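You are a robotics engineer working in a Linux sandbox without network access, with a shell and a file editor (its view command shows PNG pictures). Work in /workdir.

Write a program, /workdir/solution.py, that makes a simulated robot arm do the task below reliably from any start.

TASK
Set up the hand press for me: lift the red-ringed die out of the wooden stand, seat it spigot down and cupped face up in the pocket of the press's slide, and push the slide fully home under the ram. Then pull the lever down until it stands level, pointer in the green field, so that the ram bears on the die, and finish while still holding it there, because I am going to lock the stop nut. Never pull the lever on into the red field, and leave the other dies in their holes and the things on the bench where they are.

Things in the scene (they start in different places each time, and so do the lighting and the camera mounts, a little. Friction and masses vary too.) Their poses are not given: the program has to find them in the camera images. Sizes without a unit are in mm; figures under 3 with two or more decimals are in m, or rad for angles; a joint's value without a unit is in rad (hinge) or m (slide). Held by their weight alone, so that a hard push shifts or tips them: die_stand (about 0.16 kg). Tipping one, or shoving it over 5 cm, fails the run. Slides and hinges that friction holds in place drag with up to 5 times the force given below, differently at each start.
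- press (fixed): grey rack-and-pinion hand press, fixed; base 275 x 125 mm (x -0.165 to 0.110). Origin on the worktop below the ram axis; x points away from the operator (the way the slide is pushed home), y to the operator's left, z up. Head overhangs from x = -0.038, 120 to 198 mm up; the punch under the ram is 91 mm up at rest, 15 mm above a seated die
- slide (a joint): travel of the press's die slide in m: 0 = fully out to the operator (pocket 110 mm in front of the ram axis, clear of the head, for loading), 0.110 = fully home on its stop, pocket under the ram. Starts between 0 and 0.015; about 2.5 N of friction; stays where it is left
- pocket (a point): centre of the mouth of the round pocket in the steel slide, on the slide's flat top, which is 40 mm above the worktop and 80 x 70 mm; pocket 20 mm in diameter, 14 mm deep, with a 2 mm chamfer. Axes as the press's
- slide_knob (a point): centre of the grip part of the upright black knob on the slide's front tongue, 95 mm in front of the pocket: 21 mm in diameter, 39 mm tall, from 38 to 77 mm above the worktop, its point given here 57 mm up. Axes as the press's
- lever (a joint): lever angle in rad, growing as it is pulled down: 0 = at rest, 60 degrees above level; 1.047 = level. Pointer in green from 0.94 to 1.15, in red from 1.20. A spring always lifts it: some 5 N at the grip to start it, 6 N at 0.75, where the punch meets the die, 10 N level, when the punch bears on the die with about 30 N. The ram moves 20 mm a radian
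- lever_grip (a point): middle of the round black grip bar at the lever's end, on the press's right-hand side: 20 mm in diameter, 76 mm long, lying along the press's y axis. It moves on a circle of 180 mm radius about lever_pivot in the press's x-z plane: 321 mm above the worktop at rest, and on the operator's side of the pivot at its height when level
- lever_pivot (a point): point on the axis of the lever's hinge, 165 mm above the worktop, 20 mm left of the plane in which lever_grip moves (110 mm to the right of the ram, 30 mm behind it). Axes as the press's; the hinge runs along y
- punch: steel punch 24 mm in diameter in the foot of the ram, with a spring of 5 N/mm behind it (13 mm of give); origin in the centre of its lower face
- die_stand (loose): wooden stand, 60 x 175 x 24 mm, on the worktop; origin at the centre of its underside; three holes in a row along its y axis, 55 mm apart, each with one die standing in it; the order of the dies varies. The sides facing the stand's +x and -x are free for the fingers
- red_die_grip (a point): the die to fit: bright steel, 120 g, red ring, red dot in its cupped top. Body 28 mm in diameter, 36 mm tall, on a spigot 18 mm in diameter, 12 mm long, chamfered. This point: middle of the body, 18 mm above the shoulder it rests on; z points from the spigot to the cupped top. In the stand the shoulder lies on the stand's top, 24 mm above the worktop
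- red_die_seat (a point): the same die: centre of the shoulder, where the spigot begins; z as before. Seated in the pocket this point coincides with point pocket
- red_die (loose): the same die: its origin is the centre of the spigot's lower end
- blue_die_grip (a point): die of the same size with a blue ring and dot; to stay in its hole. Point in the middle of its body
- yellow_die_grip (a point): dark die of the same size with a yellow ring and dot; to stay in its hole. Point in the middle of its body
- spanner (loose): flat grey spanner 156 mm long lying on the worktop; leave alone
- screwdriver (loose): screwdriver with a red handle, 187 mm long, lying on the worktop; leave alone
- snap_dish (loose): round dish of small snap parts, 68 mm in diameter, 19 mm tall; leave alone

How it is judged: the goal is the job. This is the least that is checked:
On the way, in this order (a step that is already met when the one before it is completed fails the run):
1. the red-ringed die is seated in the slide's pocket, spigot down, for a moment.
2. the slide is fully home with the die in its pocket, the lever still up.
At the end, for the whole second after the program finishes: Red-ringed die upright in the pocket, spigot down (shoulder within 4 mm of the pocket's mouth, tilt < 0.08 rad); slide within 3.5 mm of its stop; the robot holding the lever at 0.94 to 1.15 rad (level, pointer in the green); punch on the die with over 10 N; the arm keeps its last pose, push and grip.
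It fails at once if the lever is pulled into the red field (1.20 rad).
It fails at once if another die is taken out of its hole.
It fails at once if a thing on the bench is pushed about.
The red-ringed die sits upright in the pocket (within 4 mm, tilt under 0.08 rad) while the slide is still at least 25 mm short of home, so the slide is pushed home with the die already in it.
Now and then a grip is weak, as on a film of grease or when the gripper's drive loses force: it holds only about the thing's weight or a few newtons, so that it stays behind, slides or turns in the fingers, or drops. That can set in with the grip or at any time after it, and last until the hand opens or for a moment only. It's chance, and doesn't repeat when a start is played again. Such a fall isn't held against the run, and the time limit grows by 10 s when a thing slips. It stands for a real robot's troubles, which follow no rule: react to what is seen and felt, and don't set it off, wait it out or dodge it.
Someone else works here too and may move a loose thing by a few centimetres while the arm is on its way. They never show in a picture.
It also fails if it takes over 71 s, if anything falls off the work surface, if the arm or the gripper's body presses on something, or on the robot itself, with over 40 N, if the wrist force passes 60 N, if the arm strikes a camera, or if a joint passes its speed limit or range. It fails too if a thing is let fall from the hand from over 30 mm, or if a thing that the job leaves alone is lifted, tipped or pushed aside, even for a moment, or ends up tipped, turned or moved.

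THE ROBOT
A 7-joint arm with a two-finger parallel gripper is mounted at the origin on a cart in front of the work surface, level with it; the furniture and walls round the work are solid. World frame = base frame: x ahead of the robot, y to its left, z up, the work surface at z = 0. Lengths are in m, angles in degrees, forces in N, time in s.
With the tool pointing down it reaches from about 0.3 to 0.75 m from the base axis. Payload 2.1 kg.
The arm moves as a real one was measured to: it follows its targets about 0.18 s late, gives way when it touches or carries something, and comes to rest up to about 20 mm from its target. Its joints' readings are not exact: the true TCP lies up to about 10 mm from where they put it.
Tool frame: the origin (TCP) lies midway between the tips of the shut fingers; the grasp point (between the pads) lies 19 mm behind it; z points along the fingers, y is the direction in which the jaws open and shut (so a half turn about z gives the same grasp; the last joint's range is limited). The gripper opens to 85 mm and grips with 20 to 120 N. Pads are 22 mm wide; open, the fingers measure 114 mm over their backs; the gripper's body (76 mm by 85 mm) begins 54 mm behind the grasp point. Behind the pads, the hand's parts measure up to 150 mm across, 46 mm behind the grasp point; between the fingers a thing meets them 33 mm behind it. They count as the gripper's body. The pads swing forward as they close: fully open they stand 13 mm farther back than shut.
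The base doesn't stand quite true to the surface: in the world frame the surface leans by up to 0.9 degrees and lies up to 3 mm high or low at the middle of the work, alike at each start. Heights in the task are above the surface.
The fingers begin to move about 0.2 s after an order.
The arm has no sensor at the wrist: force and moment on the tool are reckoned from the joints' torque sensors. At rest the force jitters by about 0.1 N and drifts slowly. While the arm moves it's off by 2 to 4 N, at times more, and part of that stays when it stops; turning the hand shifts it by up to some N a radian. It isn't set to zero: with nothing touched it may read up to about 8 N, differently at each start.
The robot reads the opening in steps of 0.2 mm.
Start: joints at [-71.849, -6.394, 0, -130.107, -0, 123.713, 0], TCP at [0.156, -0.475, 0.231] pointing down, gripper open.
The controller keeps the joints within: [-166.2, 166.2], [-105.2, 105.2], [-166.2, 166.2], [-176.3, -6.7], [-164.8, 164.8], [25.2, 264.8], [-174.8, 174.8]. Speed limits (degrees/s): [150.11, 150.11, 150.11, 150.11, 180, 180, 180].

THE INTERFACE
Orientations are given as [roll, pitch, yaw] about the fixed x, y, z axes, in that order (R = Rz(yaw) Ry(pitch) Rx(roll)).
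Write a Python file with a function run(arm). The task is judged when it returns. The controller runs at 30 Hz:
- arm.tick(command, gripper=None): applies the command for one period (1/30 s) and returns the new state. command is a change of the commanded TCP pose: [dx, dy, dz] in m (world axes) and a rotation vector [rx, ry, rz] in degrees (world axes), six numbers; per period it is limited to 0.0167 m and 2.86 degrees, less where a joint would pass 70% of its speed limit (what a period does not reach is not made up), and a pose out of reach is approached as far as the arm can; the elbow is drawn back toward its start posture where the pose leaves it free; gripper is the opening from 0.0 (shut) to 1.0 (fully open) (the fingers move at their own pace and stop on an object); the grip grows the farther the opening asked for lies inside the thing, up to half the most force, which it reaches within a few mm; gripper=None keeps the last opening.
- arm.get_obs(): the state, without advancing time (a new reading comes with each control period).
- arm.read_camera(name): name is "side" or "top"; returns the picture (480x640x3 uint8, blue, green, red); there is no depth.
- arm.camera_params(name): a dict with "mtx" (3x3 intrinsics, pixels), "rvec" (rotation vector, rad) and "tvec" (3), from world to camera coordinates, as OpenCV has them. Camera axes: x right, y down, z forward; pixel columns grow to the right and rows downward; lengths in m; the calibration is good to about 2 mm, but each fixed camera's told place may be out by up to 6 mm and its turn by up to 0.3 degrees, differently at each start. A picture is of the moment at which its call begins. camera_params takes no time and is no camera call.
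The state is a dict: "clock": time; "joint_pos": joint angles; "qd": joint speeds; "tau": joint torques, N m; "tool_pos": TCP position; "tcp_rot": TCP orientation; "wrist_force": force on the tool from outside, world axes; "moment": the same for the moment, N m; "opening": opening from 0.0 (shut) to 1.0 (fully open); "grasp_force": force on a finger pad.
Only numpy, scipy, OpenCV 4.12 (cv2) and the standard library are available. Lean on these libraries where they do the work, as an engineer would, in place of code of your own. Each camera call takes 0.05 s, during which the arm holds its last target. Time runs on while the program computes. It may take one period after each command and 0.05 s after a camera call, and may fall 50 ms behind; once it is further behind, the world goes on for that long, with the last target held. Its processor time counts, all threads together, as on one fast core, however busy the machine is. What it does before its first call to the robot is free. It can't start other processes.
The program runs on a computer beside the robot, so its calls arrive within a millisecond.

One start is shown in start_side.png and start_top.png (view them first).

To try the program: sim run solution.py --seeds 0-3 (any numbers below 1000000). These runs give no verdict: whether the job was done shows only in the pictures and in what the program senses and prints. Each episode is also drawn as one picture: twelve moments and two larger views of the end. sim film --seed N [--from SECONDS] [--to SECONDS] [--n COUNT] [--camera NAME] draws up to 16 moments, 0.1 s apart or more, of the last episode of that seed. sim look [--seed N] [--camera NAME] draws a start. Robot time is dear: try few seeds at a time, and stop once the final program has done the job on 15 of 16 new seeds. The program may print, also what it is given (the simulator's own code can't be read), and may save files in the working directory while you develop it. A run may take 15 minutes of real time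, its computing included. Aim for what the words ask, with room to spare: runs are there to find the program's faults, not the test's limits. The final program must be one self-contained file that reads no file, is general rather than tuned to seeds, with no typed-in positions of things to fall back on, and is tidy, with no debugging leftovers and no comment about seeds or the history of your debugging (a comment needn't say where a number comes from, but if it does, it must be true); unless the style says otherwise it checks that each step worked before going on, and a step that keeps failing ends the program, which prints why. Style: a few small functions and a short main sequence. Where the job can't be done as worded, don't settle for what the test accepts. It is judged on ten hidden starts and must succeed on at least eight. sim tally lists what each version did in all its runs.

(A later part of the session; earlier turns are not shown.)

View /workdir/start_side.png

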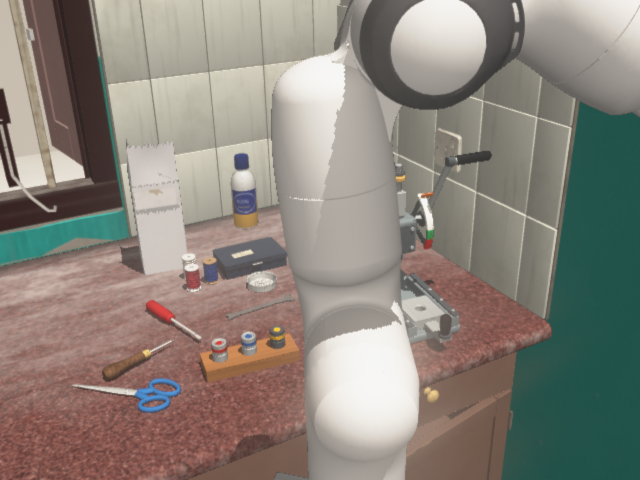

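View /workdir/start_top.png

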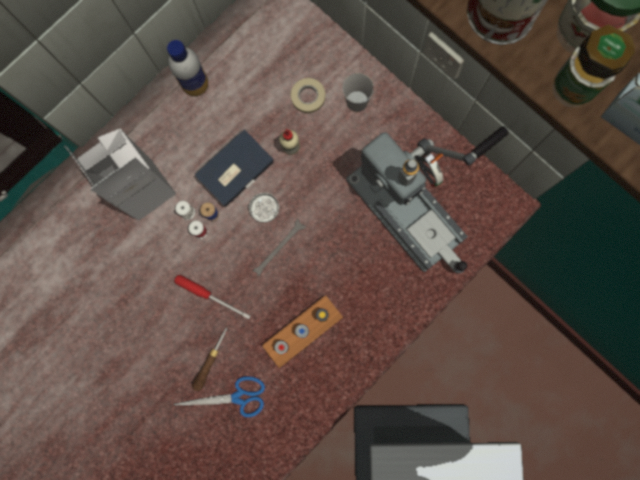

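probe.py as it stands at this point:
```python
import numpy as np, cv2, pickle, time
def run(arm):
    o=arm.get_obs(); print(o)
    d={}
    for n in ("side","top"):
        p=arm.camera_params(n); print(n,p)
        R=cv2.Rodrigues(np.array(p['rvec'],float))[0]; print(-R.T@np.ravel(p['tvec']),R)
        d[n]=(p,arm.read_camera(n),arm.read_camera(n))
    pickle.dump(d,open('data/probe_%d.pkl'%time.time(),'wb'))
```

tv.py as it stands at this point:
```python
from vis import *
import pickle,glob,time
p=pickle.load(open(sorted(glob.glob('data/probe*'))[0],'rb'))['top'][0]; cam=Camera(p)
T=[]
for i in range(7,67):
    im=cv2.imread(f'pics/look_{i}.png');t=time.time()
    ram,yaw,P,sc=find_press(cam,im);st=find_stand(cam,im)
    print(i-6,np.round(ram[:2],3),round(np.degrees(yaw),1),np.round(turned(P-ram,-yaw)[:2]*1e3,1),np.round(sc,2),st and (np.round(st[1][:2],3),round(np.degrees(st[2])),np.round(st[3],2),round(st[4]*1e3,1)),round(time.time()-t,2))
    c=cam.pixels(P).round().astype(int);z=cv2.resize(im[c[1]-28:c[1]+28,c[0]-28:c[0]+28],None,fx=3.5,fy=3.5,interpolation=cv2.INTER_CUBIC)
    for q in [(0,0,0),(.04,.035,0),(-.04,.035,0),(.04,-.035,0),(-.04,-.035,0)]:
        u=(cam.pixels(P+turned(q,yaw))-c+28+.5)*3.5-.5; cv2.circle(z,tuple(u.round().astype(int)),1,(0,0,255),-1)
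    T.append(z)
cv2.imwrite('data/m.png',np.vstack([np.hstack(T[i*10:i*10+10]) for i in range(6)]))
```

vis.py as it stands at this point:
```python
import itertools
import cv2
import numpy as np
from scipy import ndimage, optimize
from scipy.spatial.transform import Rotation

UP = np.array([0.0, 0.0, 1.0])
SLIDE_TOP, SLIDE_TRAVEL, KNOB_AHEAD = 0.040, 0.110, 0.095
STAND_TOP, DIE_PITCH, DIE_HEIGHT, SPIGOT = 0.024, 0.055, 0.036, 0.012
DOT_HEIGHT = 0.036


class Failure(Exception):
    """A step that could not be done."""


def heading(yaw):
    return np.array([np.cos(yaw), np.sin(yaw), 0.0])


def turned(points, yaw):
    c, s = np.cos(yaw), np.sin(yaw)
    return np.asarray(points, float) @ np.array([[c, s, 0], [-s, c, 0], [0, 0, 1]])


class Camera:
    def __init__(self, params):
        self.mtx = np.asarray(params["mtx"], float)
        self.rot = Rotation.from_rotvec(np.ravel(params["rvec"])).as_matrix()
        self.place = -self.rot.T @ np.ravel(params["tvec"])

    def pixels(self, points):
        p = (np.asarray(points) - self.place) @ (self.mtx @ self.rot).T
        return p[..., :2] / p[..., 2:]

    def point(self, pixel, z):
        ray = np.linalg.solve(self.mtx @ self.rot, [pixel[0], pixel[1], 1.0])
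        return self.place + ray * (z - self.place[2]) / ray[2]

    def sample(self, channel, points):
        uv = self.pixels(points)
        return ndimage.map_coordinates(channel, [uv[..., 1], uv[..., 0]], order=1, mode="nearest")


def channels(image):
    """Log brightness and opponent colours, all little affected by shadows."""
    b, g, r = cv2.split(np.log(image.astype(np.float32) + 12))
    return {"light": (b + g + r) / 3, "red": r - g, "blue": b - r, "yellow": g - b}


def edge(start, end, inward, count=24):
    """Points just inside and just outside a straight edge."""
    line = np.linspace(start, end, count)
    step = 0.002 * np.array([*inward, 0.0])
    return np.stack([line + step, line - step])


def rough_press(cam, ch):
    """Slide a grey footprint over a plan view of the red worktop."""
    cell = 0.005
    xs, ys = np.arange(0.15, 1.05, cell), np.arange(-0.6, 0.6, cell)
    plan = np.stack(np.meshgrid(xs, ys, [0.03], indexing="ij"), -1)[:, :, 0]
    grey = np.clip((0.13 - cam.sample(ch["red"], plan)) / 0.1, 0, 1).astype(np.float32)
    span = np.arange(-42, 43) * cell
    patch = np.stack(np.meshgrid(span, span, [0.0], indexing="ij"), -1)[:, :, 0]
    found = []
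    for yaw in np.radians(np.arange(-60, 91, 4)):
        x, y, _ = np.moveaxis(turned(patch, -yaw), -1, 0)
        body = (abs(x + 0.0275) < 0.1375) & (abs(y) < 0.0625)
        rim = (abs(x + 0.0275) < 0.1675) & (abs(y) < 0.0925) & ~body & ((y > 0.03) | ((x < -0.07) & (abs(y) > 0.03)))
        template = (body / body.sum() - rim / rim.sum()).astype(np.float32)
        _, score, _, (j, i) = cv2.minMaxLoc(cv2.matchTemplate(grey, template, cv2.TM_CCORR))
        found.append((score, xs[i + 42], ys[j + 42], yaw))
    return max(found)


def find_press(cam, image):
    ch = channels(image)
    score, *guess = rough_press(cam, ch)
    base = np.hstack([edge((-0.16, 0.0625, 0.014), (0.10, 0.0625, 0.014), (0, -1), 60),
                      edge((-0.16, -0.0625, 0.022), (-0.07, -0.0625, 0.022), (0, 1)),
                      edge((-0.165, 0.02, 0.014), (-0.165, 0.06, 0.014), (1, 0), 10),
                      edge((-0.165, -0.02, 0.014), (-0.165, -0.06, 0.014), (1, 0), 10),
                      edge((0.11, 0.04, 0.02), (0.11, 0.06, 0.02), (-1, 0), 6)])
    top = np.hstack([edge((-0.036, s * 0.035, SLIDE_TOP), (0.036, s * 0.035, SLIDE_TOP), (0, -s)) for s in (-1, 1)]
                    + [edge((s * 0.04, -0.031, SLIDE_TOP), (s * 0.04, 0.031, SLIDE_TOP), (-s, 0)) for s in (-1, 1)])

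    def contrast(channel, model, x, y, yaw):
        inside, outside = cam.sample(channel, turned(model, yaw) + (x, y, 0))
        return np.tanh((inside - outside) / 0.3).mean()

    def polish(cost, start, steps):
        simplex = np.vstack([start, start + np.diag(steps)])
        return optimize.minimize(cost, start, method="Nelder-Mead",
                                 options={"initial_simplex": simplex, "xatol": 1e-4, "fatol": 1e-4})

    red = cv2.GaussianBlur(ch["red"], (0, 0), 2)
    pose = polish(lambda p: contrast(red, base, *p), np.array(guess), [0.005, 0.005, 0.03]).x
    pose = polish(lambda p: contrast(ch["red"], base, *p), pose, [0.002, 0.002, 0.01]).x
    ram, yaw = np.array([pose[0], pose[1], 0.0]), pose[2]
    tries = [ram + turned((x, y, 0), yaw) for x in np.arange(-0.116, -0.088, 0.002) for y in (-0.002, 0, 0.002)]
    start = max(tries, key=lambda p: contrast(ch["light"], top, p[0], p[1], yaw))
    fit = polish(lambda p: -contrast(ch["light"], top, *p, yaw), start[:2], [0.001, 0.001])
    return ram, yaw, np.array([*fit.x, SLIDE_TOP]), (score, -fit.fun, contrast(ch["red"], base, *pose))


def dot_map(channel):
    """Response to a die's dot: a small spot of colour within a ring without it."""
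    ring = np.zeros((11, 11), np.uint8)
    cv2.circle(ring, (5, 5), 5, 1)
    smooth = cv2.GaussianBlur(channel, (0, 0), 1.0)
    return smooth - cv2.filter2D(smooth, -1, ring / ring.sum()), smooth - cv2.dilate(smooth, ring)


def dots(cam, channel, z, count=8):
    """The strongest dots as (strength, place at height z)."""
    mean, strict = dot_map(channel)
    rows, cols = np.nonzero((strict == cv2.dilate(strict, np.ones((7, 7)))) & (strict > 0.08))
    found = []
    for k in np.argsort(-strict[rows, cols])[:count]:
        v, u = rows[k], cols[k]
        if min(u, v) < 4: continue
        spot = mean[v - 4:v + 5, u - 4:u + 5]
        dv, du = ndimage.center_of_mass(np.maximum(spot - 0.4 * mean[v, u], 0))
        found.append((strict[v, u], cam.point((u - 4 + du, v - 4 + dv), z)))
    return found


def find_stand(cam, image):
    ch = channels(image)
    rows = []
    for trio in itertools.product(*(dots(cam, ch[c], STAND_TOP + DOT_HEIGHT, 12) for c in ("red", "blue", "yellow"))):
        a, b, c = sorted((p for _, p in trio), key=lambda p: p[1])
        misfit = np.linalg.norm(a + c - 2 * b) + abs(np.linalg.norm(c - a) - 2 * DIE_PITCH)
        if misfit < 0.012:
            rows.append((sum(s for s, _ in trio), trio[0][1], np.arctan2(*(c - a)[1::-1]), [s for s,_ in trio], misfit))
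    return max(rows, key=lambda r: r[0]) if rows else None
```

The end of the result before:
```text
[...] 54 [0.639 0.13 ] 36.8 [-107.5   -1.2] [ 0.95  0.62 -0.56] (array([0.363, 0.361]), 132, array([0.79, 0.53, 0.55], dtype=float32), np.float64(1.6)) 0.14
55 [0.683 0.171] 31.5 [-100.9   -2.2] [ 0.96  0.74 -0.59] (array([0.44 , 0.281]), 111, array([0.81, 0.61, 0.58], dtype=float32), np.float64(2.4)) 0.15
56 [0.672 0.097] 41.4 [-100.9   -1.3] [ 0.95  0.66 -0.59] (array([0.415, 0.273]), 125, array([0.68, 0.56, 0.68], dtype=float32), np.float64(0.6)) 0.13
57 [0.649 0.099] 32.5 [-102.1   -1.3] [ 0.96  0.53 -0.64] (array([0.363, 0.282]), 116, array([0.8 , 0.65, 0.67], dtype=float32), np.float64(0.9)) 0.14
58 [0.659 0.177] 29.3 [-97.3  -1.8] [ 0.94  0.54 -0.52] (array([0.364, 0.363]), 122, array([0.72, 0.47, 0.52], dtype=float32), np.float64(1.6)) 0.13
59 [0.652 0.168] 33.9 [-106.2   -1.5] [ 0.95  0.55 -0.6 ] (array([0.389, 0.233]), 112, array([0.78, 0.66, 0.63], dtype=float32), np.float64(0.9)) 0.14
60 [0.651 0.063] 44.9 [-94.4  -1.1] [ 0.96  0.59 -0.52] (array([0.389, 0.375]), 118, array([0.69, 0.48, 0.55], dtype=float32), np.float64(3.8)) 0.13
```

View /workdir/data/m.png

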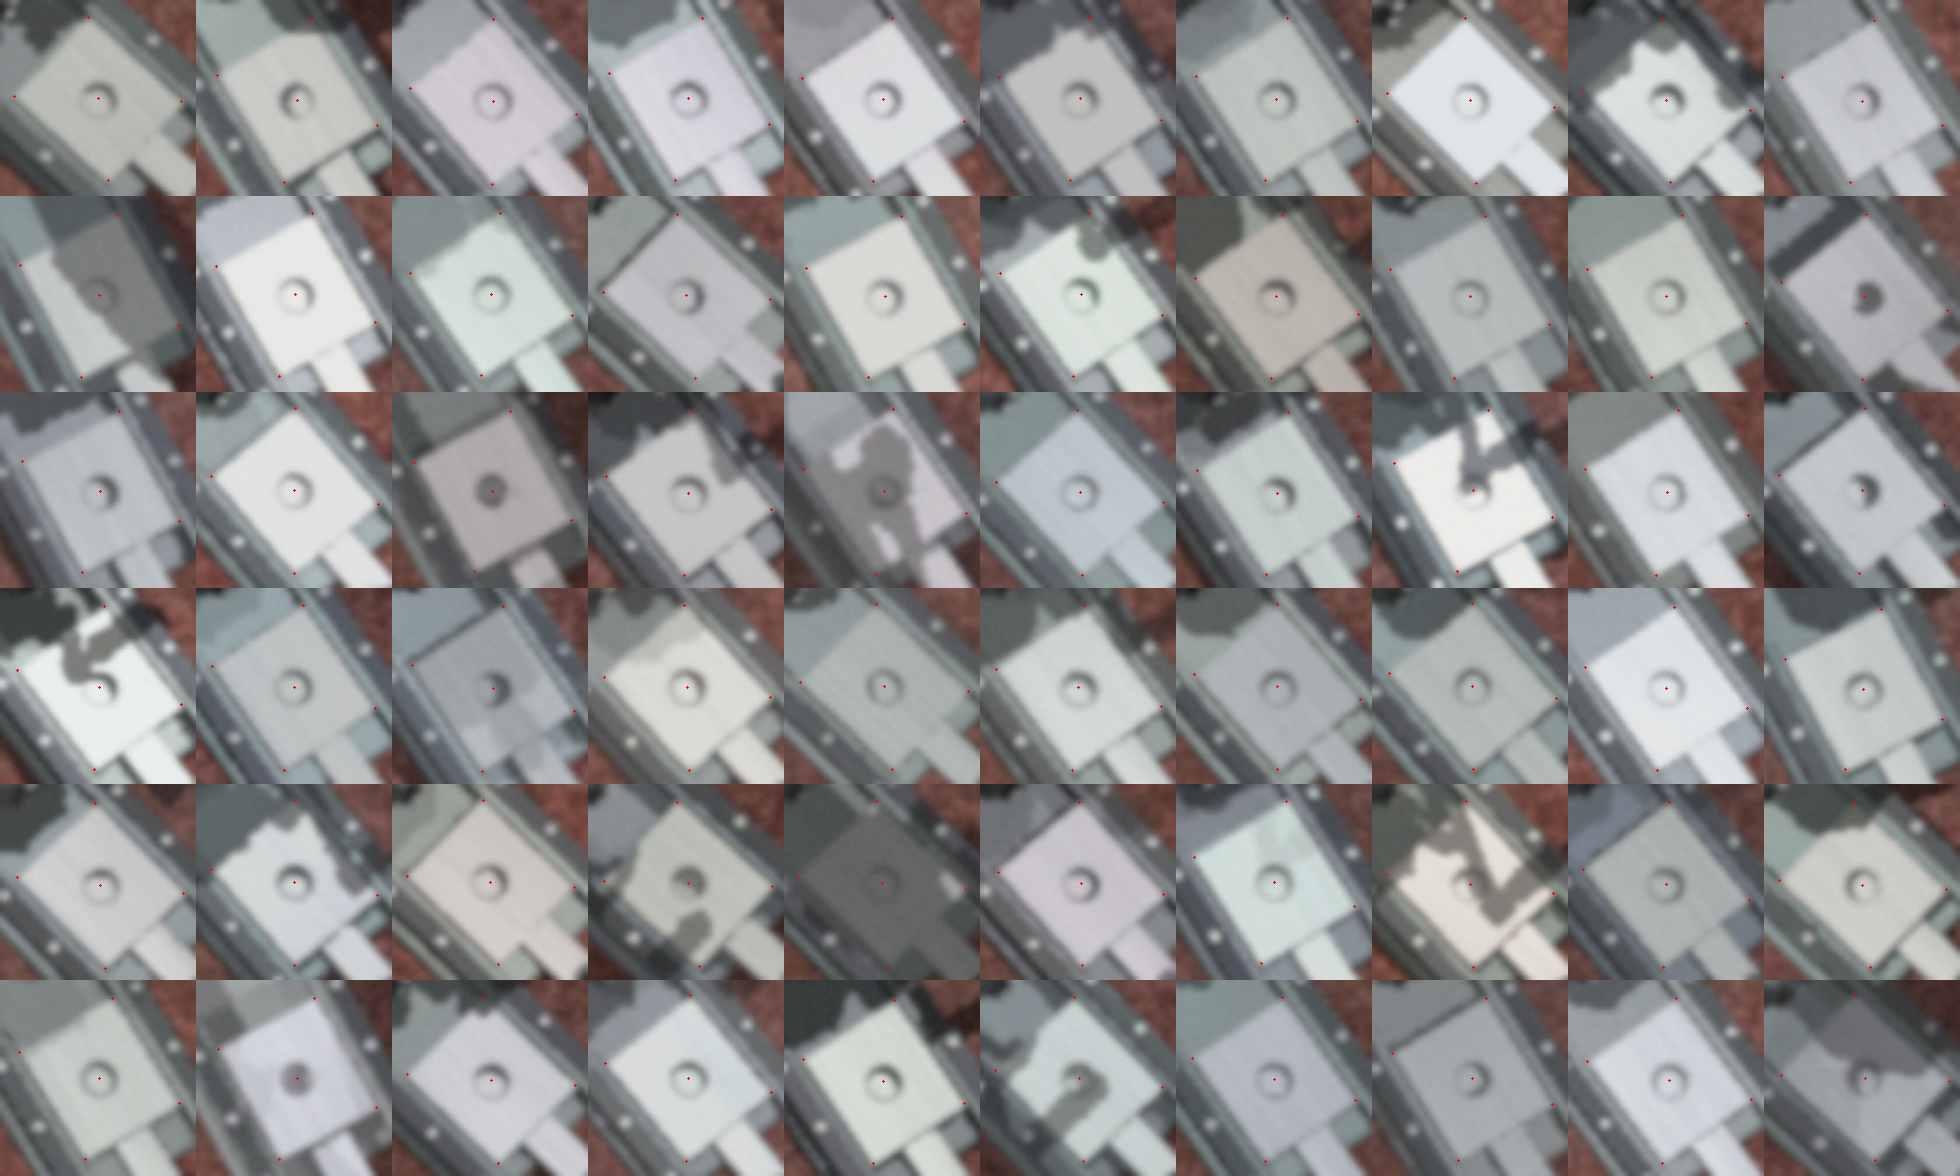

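```bash
cd /workdir; sed -i 's/edge((-0.16, 0.0625, 0.014), (0.10, 0.0625, 0.014)/edge((-0.16, 0.0625, 0.0), (0.10, 0.0625, 0.0)/' vis.py
cat > mot.py <<'E'

DT, LAG = 1 / 30, 6
LEAN = np.radians(40)
def leaning(yaw, lean=LEAN):
    """Hand pointing down and forward along yaw, jaws level and across it."""
    return Rotation.from_euler("ZYX", [yaw, -lean, np.pi])

LOG=[];PICS=[]
class Robot:
    def __init__(self, arm):
        self.arm = arm
        self.obs = arm.get_obs()
        self.goal, self.goal_rot = self.pos, self.rot
        self.sent, self.sent_rot = self.pos, self.rot
        self.trim, self.trim_rot = np.zeros(3), np.zeros(3)
        self.past = [(self.goal, self.goal_rot)] * LAG
    @property
    def pos(self): return np.array(self.obs["tool_pos"])
    @property
    def rot(self): return Rotation.from_euler("xyz", self.obs["tcp_rot"], degrees=True)
    def tick(self, gain=0.0, gripper=None):
        self.past.append((self.goal, self.goal_rot))
        pos, rot = self.past.pop(0)
        self.trim += gain * DT * (pos - self.pos)
        self.trim_rot += gain * DT * (rot * self.rot.inv()).as_rotvec()
        want, want_rot = self.goal + self.trim, Rotation.from_rotvec(self.trim_rot) * self.goal_rot
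        self.obs = self.arm.tick([*(want - self.sent), *(want_rot * self.sent_rot.inv()).as_rotvec(degrees=True)], gripper)
        self.sent, self.sent_rot = want, want_rot
        LOG.append(dict(self.obs,goal=self.goal.copy(),trim=self.trim.copy(),trot=self.trim_rot.copy(),rerr=(self.goal_rot*self.rot.inv()).as_rotvec()))
    def move(self, pos, rot, T, gain=0.0):
        p0,r0=self.goal,self.goal_rot; w=(rot*r0.inv()).as_rotvec()
        for s in np.linspace(0,1,int(T/DT)+1)[1:]:
            s=s*s*(3-2*s)
            self.goal,self.goal_rot=p0+s*(pos-p0),Rotation.from_rotvec(s*w)*r0
            self.tick(gain)
    def wait(self,T,gain=0.0,gripper=None):
        for _ in range(int(T/DT)): self.tick(gain,gripper)
    def pic(self,tag):
        PICS.append((tag,self.obs,self.arm.read_camera('top'),self.arm.read_camera('side')))
E
cat vis.py mot.py > probe.py; cat >> probe.py <<'E'
def run(arm):
    import pickle
    r=Robot(arm);cam=Camera(arm.camera_params('top'));im=arm.read_camera('top');r.pic('start')
    ram,yaw,P,_=find_press(cam,im);_,die,row,*_=find_stand(cam,im)
    R=leaning(row-np.pi);z=R.apply(UP)
    r.move(np.array([.33,.1,.25]),leaning(row-np.pi,.3),2.5)
    r.move(die+[0,0,.04]-.02*z,R,2);r.wait(1);r.pic('hover0')
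    r.wait(2,2.5);r.pic('hover1')
    r.wait(1.2,0,0.0);r.pic('shut')
    r.wait(1.2,0,0.35);r.pic('28')
    r.wait(1.2,0,1.0)
    _,die,row,*_=find_stand(cam,arm.read_camera('top')) or (0,die,row)
    r.move(die+[0,0,-.012]+.012*z,R,1.5,2.5);r.wait(1.5,2.5);r.pic('at')
    r.move(die+[0,0,.08],R,1.,2.5);r.wait(.1,0,0.35)
    R=leaning(yaw);z=R.apply(UP)
    r.move(P+[0,0,.07],R,3,2.5);r.wait(1.5,2.5);r.pic('pocket')
    for d in ([.003,0,0],[0,.003,0],[0,0,-.003]):
        r.move(r.goal+d,R,.3,2.5);r.wait(1,2.5)
    pickle.dump((LOG,PICS,arm.camera_params('top'),arm.camera_params('side'),ram,yaw,P,die,row),open('data/p2.pkl','wb'))
E
sim run probe.py --seeds 2
cat > plot.py <<'E'
import cv2,numpy as np
def plot(t,rows,fn,W=1800,H=220):
    out=[]
    for name,y,lim in rows:
        y=np.array(y,float).reshape(len(t),-1);im=np.full((H,W,3),255,np.uint8);lo,hi=lim or (y.min(),y.max()+1e-9)
        X=lambda v:((np.asarray(v)-t[0])/(t[-1]-t[0])*(W-1)).astype(int);Y=lambda v:np.clip((hi-np.asarray(v))/(hi-lo)*(H-1),-5,H+5).astype(int)
        for s in range(int(t[0])+1,int(t[-1])+1): cv2.line(im,(int(X(s)),0),(int(X(s)),H),(225,)*3);cv2.putText(im,str(s),(int(X(s)),H-3),0,.35,(0,0,0))
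        for v in np.linspace(lo,hi,5): cv2.line(im,(0,int(Y(v))),(W,int(Y(v))),(200,)*3);cv2.putText(im,'%.3g'%v,(0,int(Y(v))+10),0,.35,(0,0,0))
        for k in range(y.shape[1]): cv2.polylines(im,[np.stack([X(t),Y(y[:,k])],1).astype(np.int32)],False,[(0,0,255),(0,160,0),(255,0,0),(0,0,0),(0,160,200),(200,0,200),(200,200,0)][k])
        cv2.putText(im,name,(60,14),0,.5,(0,0,0));out.append(im)
    cv2.imwrite(fn,np.vstack(out))
E
python3 -c "
from plot import *;import pickle
L,PI,*_=pickle.load(open('data/p2.pkl','rb'));g=lambda k:np.array([l[k] for l in L]);t=g('clock')
plot(t,[('err',(g('tool_pos')-np.roll(g('goal'),6,0))*1e3,(-10,10)),('trim',g('trim')*1e3,(-20,20)),('rerr',np.degrees(g('rerr')),(-2,2)),('F',g('wrist_force'),(-8,8)),('open',g('opening'),None),('q',g('joint_pos'),None)],'data/pl.png')
cv2.imwrite('data/m.png',np.vstack([np.hstack([cv2.resize(p[2][170:420,200:450],None,fx=2.6,fy=2.6,interpolation=cv2.INTER_CUBIC) for p in PI[1+3*i:4+3*i]]) for i in range(2)]))
cv2.imwrite('data/z.png',np.hstack([PI[5][3],PI[6][3]]))
"
```

View /workdir/data/m.png

View /workdir/data/pl.png

View /workdir/data/z.png

```text
seed 2: ran (25.7 s)
  peaks (forces smoothed over 0.04 s; joint_speed as a share of its limit): {'wrist_N': 0.96, 'joint_speed': 0.58}
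seed 2 drawn, picture: /workdir/pics/film_3_2.png
1 run
```

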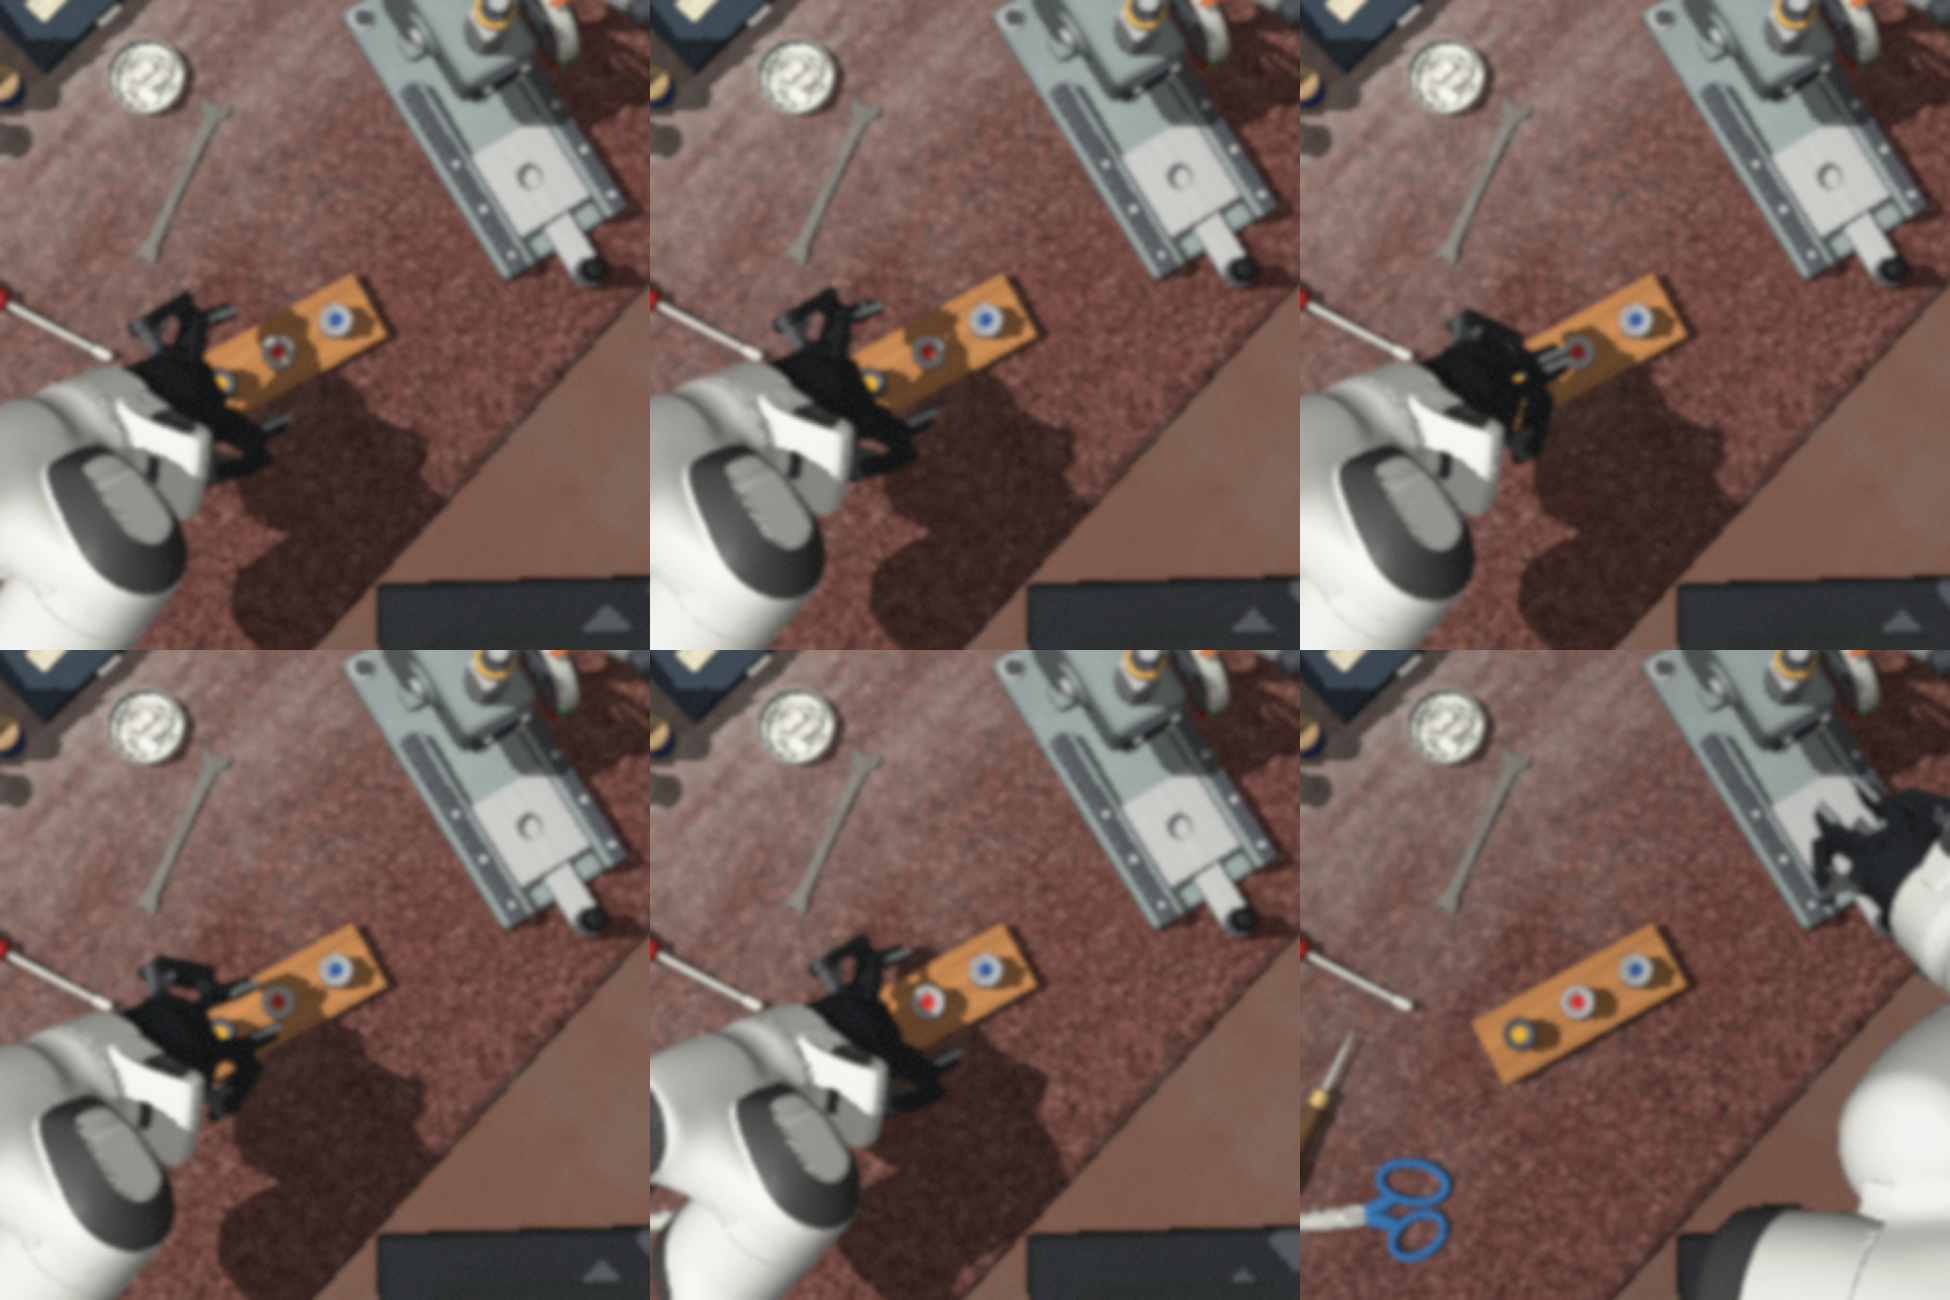

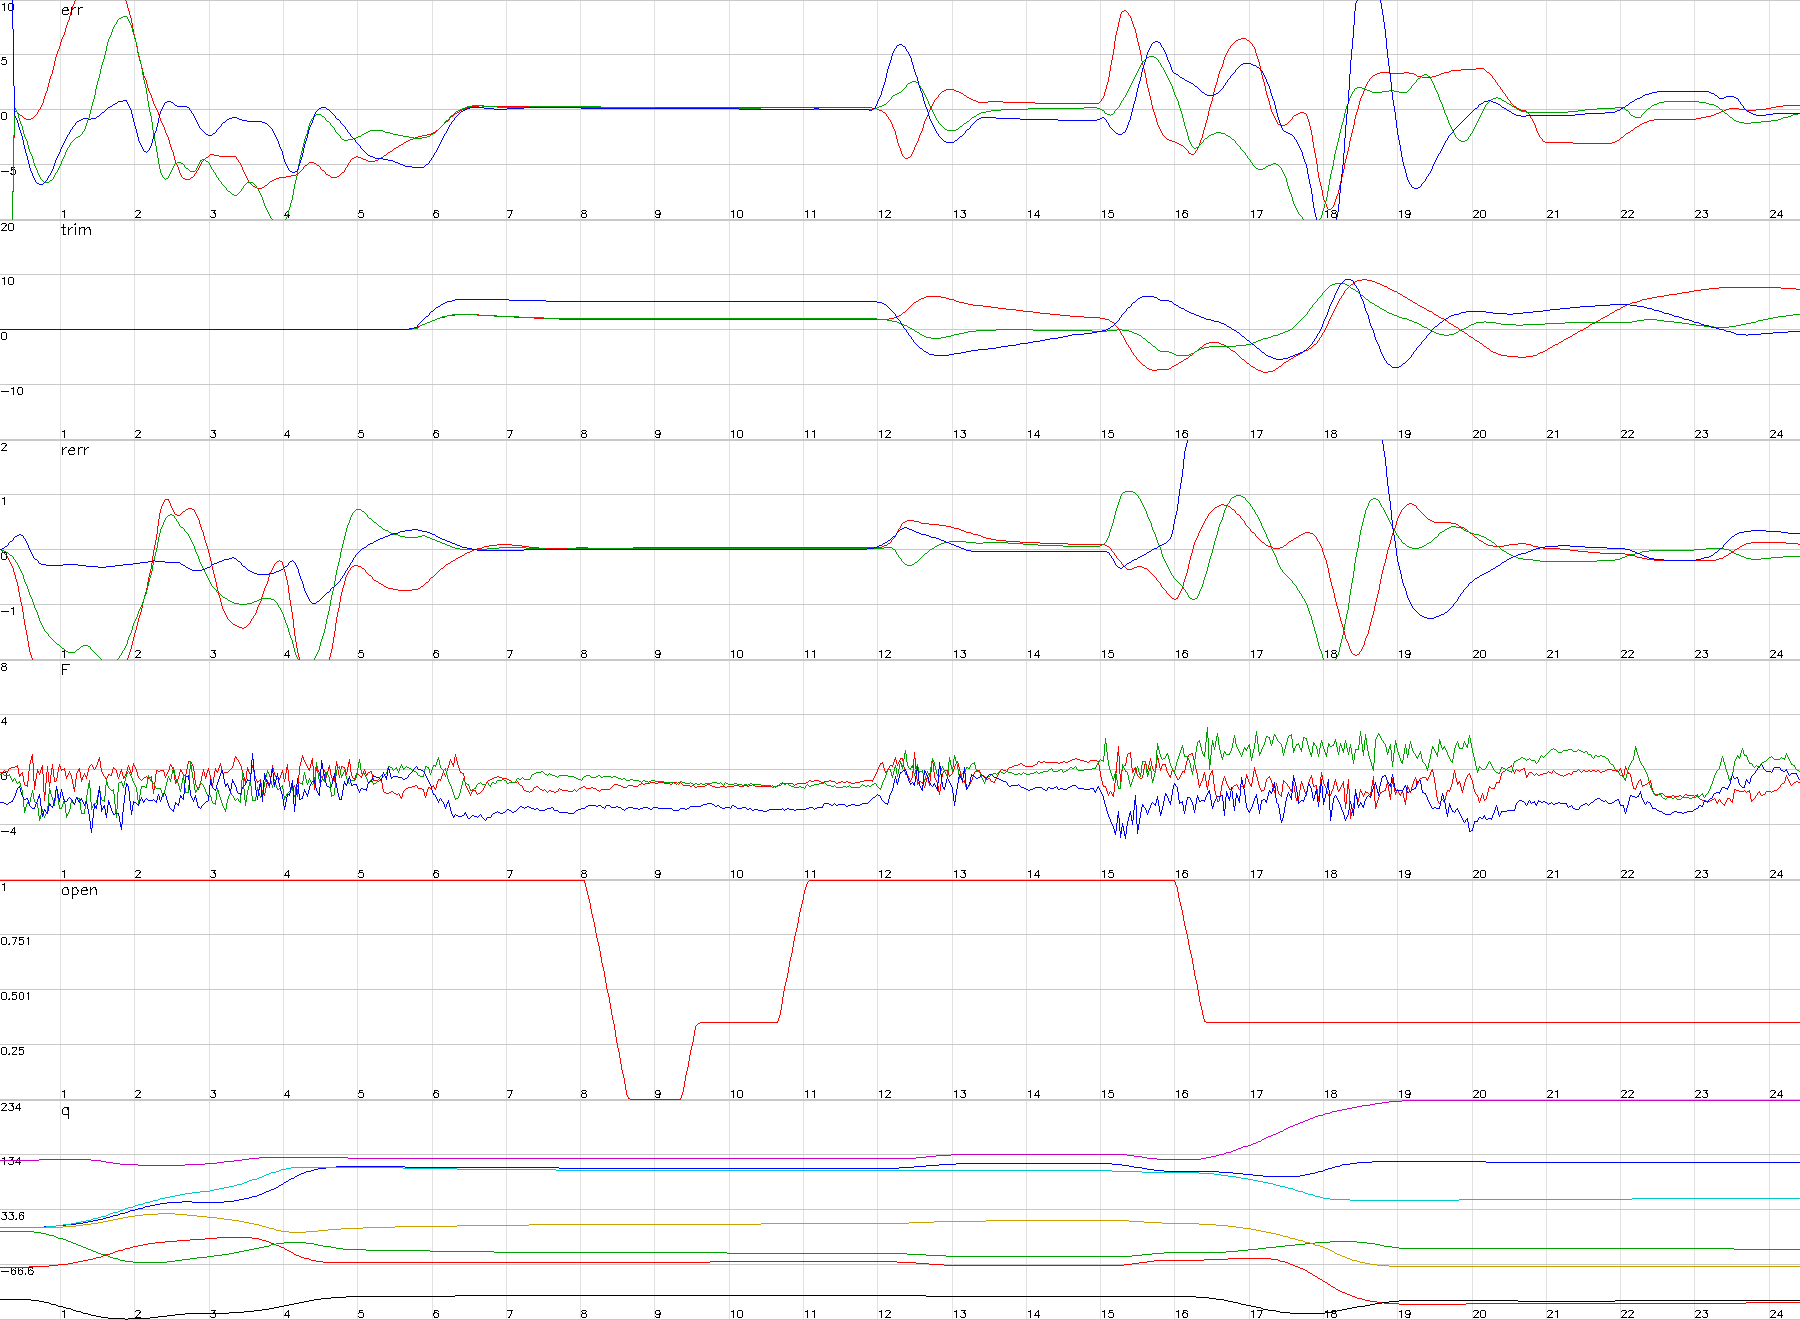

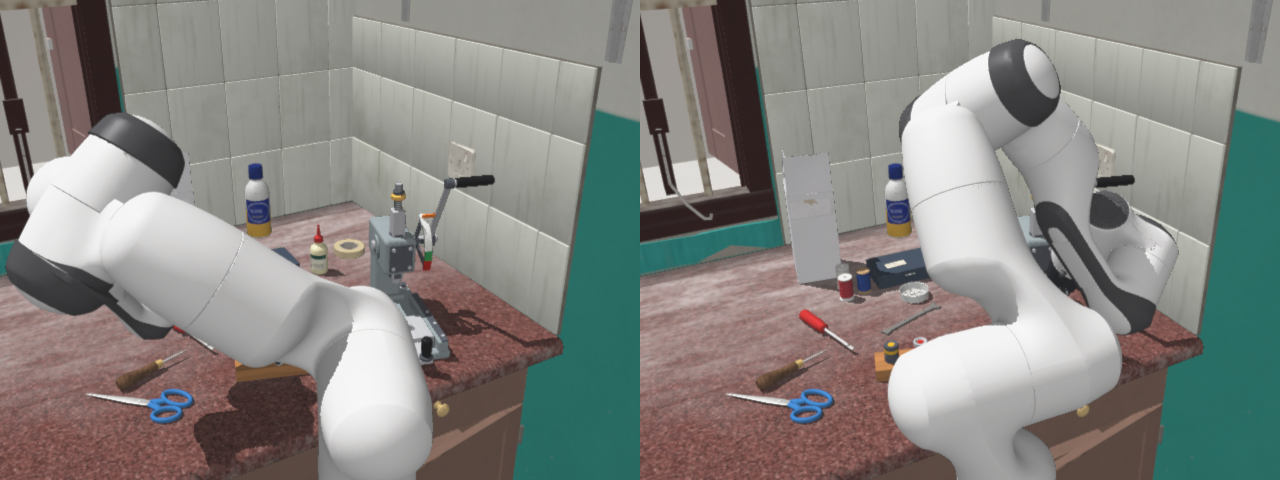

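```bash
cd /workdir; cat > kin.py <<'E'
import numpy as np
from scipy.spatial.transform import Rotation
A=[0,0,0,.0825,-.0825,0,.088];D=[.333,0,.316,0,.384,0,0];AL=np.radians([0,-90,90,90,-90,90,90])
Q0=np.radians([-71.849,-6.394,0,-130.107,0,123.713,0]);TOOL=.107+.16
LO=np.radians([-166.2,-105.2,-166.2,-176.3,-164.8,25.2,-174.8]);HI=np.radians([166.2,105.2,166.2,-6.7,164.8,264.8,174.8])
def fk(q):
    T=np.eye(4);Ts=[]
    for a,d,al,t in zip(A,D,AL,q):
        ca,sa,c,s=np.cos(al),np.sin(al),np.cos(t),np.sin(t)
        T=T@np.array([[c,-s,0,a],[s*ca,c*ca,-sa,-d*sa],[s*sa,c*sa,ca,d*ca],[0,0,0,1]]);Ts.append(T)
    p=T[:3,3]+T[:3,2]*TOOL
    J=np.array([np.r_[np.cross(t[:3,2],p-t[:3,3]),t[:3,2]] for t in Ts]).T
    return p,T[:3,:3],J,Ts
E
python3 -c "
from kin import *;import pickle
np.set_printoptions(precision=3,suppress=True,linewidth=200)
L=pickle.load(open('data/p2.pkl','rb'))[0]
Q=np.radians([l['joint_pos'] for l in L])
for i in range(3,len(L)-3,12):
    l=L[i];p,R,J,Ts=fk(Q[i]);n=np.linalg.svd(J)[2][-1];n*=np.sign(n[0])
    dq=(Q[i+3]-Q[i-3])/(L[i+3]['clock']-L[i-3]['clock'])
    print('%.1f'%l['clock'],np.degrees(Q[i]).round(),R.T@(l['tool_pos']-p)*1e3,'null v %.3f pull %.3f'%(n@dq,n@(Q0-Q[i])),n.round(2))
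print(Rotation.from_matrix(R).as_euler('xyz',degrees=True),l['tcp_rot'])
"
```

View /workdir/pics/film_3_2.png

```text
0.3 [ -72.   -6.    0. -130.   -0.  124.    0.] [ 0.  -0.  13.4] null v -0.001 pull 0.000 [ 0.71  0.   -0.7   0.   -0.09 -0.    0.07]
0.7 [ -71.   -9.    1. -133.   -0.  124.    0.] [ 0.  -0.  13.4] null v 0.014 pull 0.002 [ 0.71  0.   -0.69  0.   -0.12 -0.    0.09]
1.1 [ -66.  -23.    5. -147.    2.  125.    6.] [ 0.  -0.  13.4] null v 0.060 pull -0.015 [ 0.66  0.02 -0.64 -0.   -0.31  0.01  0.25]
1.5 [ -55.  -44.   14. -162.    9.  123.   18.] [-0.  -0.  13.4] null v 0.062 pull -0.028 [ 0.55  0.09 -0.55 -0.01 -0.48  0.06  0.39]
1.9 [ -38.  -61.   28. -167.   19.  116.   35.] [-0.  -0.  13.4] null v 0.002 pull 0.051 [ 0.5   0.22 -0.46 -0.04 -0.52  0.16  0.44]
2.3 [ -28.  -64.   42. -164.   25.  115.   51.] [-0.  -0.  13.4] null v 0.196 pull 0.129 [ 0.45  0.35 -0.39 -0.05 -0.52  0.23  0.44]
2.7 [ -23.  -58.   47. -158.   24.  115.   62.] [-0.  -0.  13.4] null v 0.486 pull 0.017 [ 0.45  0.39 -0.37 -0.05 -0.52  0.21  0.44]
3.1 [ -19.  -51.   47. -156.   18.  119.   70.] [-0.  -0.  13.4] null v 0.526 pull -0.176 [ 0.45  0.36 -0.41 -0.03 -0.53  0.15  0.44]
3.5 [ -18.  -42.   53. -154.   10.  125.   83.] [-0.   0.  13.4] null v 0.521 pull -0.328 [ 0.42  0.37 -0.42 -0.02 -0.56  0.08  0.44]
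3.9 [ -30.  -30.   72. -146.   -3.  129.  102.] [-0.  -0.  13.4] null v 0.320 pull -0.509 [ 0.29  0.46 -0.31  0.01 -0.62 -0.02  0.48]
4.3 [ -55.  -28.  101. -135.   -8.  129.  111.] [-0.  -0.  13.4] null v -0.229 pull 1.151 [ 0.22 -0.5  -0.22 -0.02  0.65  0.06 -0.48]
4.7 [ -64.  -37.  111. -128.   -3.  128.  111.] [-0.  -0.  13.4] null v 0.204 pull 1.244 [ 0.3  -0.46 -0.32 -0.01  0.63  0.02 -0.46]
5.1 [ -64.  -40.  112. -126.   -0.  128.  111.] [-0.  -0.  13.4] null v 0.083 pull 1.170 [ 0.29 -0.46 -0.3  -0.    0.63  0.   -0.46]
5.5 [ -64.  -41.  111. -126.    1.  128.  110.] [-0.  -0.  13.4] null v 0.093 pull 1.123 [ 0.28 -0.47 -0.3   0.    0.64 -0.01 -0.46]
6.0 [ -64.  -42.  111. -125.    3.  127.  109.] [-0.  -0.  13.4] null v 0.062 pull 1.073 [ 0.27 -0.47 -0.29  0.01  0.64 -0.02 -0.46]
6.4 [ -64.  -43.  111. -125.    4.  126.  108.] [-0.  -0.  13.4] null v 0.070 pull 1.039 [ 0.26 -0.48 -0.29  0.01  0.64 -0.03 -0.46]
6.8 [ -63.  -44.  110. -124.    4.  126.  107.] [-0.  -0.  13.4] null v 0.057 pull 1.003 [ 0.25 -0.48 -0.28  0.01  0.64 -0.04 -0.46]
7.2 [ -63.  -45.  110. -124.    5.  126.  106.] [-0.  -0.  13.4] null v 0.042 pull 0.974 [ 0.25 -0.49 -0.28  0.01  0.64 -0.04 -0.46]
7.6 [ -63.  -45.  110. -124.    6.  126.  106.] [-0.  -0.  13.4] null v 0.031 pull 0.953 [ 0.24 -0.49 -0.27  0.01  0.64 -0.05 -0.46]
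8.1 [ -63.  -45.  109. -124.    6.  126.  106.] [-0.  -0.  13.4] null v 0.018 pull 0.936 [ 0.24 -0.49 -0.27  0.01  0.64 -0.05 -0.46]
8.5 [ -63.  -46.  109. -124.    6.  126.  105.] [-0.  -0.  13.4] null v 0.018 pull 0.924 [ 0.24 -0.49 -0.27  0.01  0.64 -0.05 -0.46]
8.9 [ -63.  -46.  109. -124.    7.  126.  105.] [-0.  -0.  13.4] null v 0.014 pull 0.915 [ 0.23 -0.49 -0.27  0.01  0.64 -0.05 -0.46]
9.4 [ -63.  -46.  109. -124.    7.  126.  105.] [-0.  -0.  13.4] null v 0.008 pull 0.907 [ 0.23 -0.49 -0.27  0.01  0.64 -0.06 -0.46]
9.8 [ -62.  -46.  109. -124.    7.  126.  105.] [-0.  -0.  13.4] null v 0.009 pull 0.902 [ 0.23 -0.49 -0.27  0.02  0.64 -0.06 -0.46]
10.2 [ -62.  -46.  109. -124.    7.  126.  105.] [-0.  -0.  13.4] null v 0.007 pull 0.897 [ 0.23 -0.49 -0.26  0.02  0.64 -0.06 -0.46]
10.7 [ -62.  -46.  109. -124.    7.  126.  105.] [-0.  -0.  13.4] null v 0.004 pull 0.894 [ 0.23 -0.49 -0.26  0.02  0.64 -0.06 -0.46]
11.1 [ -62.  -46.  109. -124.    7.  126.  105.] [-0.  -0.  13.4] null v 0.004 pull 0.891 [ 0.23 -0.49 -0.26  0.02  0.64 -0.06 -0.46]
11.5 [ -62.  -46.  109. -124.    7.  126.  105.] [-0.  -0.  13.4] null v 0.003 pull 0.889 [ 0.23 -0.49 -0.26  0.02  0.64 -0.06 -0.46]
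11.9 [ -62.  -46.  109. -124.    7.  126.  105.] [-0.   0.  13.4] null v 0.021 pull 0.886 [ 0.23 -0.49 -0.26  0.02  0.64 -0.06 -0.46]
12.3 [ -63.  -48.  110. -124.    9.  126.  105.] [-0.  -0.  13.4] null v 0.031 pull 0.868 [ 0.23 -0.49 -0.26  0.02  0.64 -0.07 -0.46]
12.7 [ -67.  -50.  114. -125.   11.  131.  105.] [-0.   0.  13.4] null v 0.009 pull 0.877 [ 0.26 -0.46 -0.26  0.02  0.66 -0.08 -0.46]
13.1 [ -69.  -52.  117. -125.   12.  134.  105.] [-0.  -0.  13.4] null v 0.005 pull 0.880 [ 0.27 -0.43 -0.25  0.03  0.67 -0.09 -0.47]
13.5 [ -70.  -53.  118. -125.   13.  135.  105.] [-0.   0.  13.4] null v 0.004 pull 0.881 [ 0.27 -0.43 -0.25  0.03  0.67 -0.1  -0.47]
13.9 [ -70.  -53.  118. -125.   13.  135.  104.] [-0.  -0.  13.4] null v 0.003 pull 0.879 [ 0.27 -0.43 -0.25  0.03  0.67 -0.1  -0.47]
14.3 [ -70.  -53.  118. -125.   13.  135.  104.] [-0.  -0.  13.4] null v 0.002 pull 0.878 [ 0.27 -0.43 -0.25  0.03  0.67 -0.1  -0.47]
14.8 [ -70.  -53.  118. -125.   13.  135.  104.] [-0.  -0.  13.4] null v 0.001 pull 0.878 [ 0.27 -0.43 -0.25  0.03  0.67 -0.1  -0.47]
15.2 [ -69.  -53.  116. -125.   13.  135.  104.] [-0.   0.  13.4] null v 0.139 pull 0.839 [ 0.26 -0.44 -0.24  0.03  0.67 -0.1  -0.47]
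15.6 [ -62.  -49.  107. -125.   10.  128.  102.] [-0.  -0.  13.4] null v -0.033 pull 0.752 [ 0.2  -0.5  -0.23  0.02  0.66 -0.09 -0.47]
16.0 [ -59.  -45.  103. -126.    8.  125.  101.] [-0.  -0.  13.4] null v -0.030 pull 0.749 [ 0.17 -0.52 -0.22  0.02  0.65 -0.07 -0.47]
16.4 [ -59.  -45.  103. -128.    6.  128.   99.] [-0.  -0.  13.4] null v -0.010 pull 0.730 [ 0.16 -0.51 -0.19  0.01  0.66 -0.05 -0.48]
16.8 [ -56.  -43.  100. -137.    1.  143.   93.] [-0.  -0.  13.4] null v -0.099 pull 0.634 [ 0.11 -0.43 -0.06  0.    0.73 -0.01 -0.52]
17.2 [ -56.  -37.   94. -149.   -8.  165.   82.] [-0.  -0.  13.4] null v -0.144 pull 0.598 [ 0.04 -0.25  0.09 -0.02  0.78  0.04 -0.57]
17.6 [ -70.  -31.   94. -157.  -21.  189.   69.] [-0.  -0.  13.4] null v -0.014 pull 0.779 [ 0.03  0.03  0.14 -0.06  0.76  0.   -0.63]
18.0 [-101.  -26.  107. -155.  -38.  209.   54.] [ 0.  -0.  13.4] null v -0.031 pull -0.719 [ 0.14 -0.31 -0.27  0.1  -0.58  0.16  0.66]
18.4 [-127.  -26.  118. -146.  -60.  221.   51.] [ 0.  -0.  13.4] null v -0.111 pull 0.261 [ 0.46 -0.42 -0.52  0.1  -0.16  0.35  0.44]
18.8 [-138.  -33.  122. -136.  -69.  230.   51.] [ 0.  -0.  13.4] null v 0.146 pull 0.530 [ 0.48 -0.45 -0.54  0.07  0.07  0.43  0.29]
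19.2 [-140.  -38.  122. -133.  -71.  233.   51.] [ 0.  -0.  13.4] null v 0.037 pull 0.454 [ 0.45 -0.47 -0.52  0.07  0.12  0.45  0.27]
19.6 [-140.  -38.  122. -133.  -71.  234.   51.] [ 0.  -0.  13.4] null v 0.034 pull 0.431 [ 0.45 -0.48 -0.52  0.07  0.13  0.46  0.26]
20.0 [-139.  -38.  121. -133.  -71.  234.   52.] [ 0.  -0.  13.4] null v 0.056 pull 0.386 [ 0.44 -0.49 -0.52  0.07  0.14  0.46  0.26]
20.5 [-138.  -38.  120. -134.  -71.  234.   52.] [ 0.  -0.  13.4] null v 0.014 pull 0.330 [ 0.44 -0.49 -0.51  0.07  0.14  0.46  0.26]
20.9 [-138.  -38.  120. -134.  -71.  234.   53.] [ 0.  -0.  13.4] null v 0.002 pull 0.324 [ 0.43 -0.49 -0.51  0.07  0.13  0.47  0.26]
21.3 [-138.  -38.  120. -134.  -71.  234.   53.] [ 0.  -0.  13.4] null v 0.002 pull 0.324 [ 0.43 -0.49 -0.51  0.07  0.13  0.47  0.26]
21.7 [-138.  -38.  120. -134.  -71.  234.   53.] [ 0.  -0.  13.4] null v 0.001 pull 0.324 [ 0.43 -0.49 -0.51  0.07  0.14  0.47  0.26]
22.1 [-138.  -38.  120. -134.  -71.  234.   53.] [ 0.  -0.  13.4] null v 0.009 pull 0.326 [ 0.43 -0.49 -0.51  0.07  0.14  0.46  0.26]
22.5 [-138.  -38.  120. -133.  -71.  234.   53.] [ 0.  -0.  13.4] null v 0.002 pull 0.327 [ 0.43 -0.49 -0.51  0.07  0.14  0.46  0.26]
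22.9 [-138.  -38.  120. -133.  -71.  234.   53.] [ 0.  -0.  13.4] null v 0.000 pull 0.327 [ 0.43 -0.49 -0.51  0.07  0.14  0.46  0.26]
23.3 [-138.  -38.  120. -133.  -71.  234.   53.] [ 0.  -0.  13.4] null v 0.018 pull 0.315 [ 0.43 -0.49 -0.51  0.07  0.13  0.46  0.27]
23.7 [-137.  -39.  120. -133.  -70.  234.   53.] [ 0.  -0.  13.4] null v 0.009 pull 0.273 [ 0.43 -0.5  -0.5   0.07  0.13  0.47  0.28]
24.1 [-137.  -39.  120. -133.  -70.  234.   53.] [ 0.  -0.  13.4] null v -0.001 pull 0.271 [ 0.43 -0.5  -0.5   0.07  0.13  0.46  0.28]
[179.945 -39.815  28.809] [179.945 -39.815  28.809]
```

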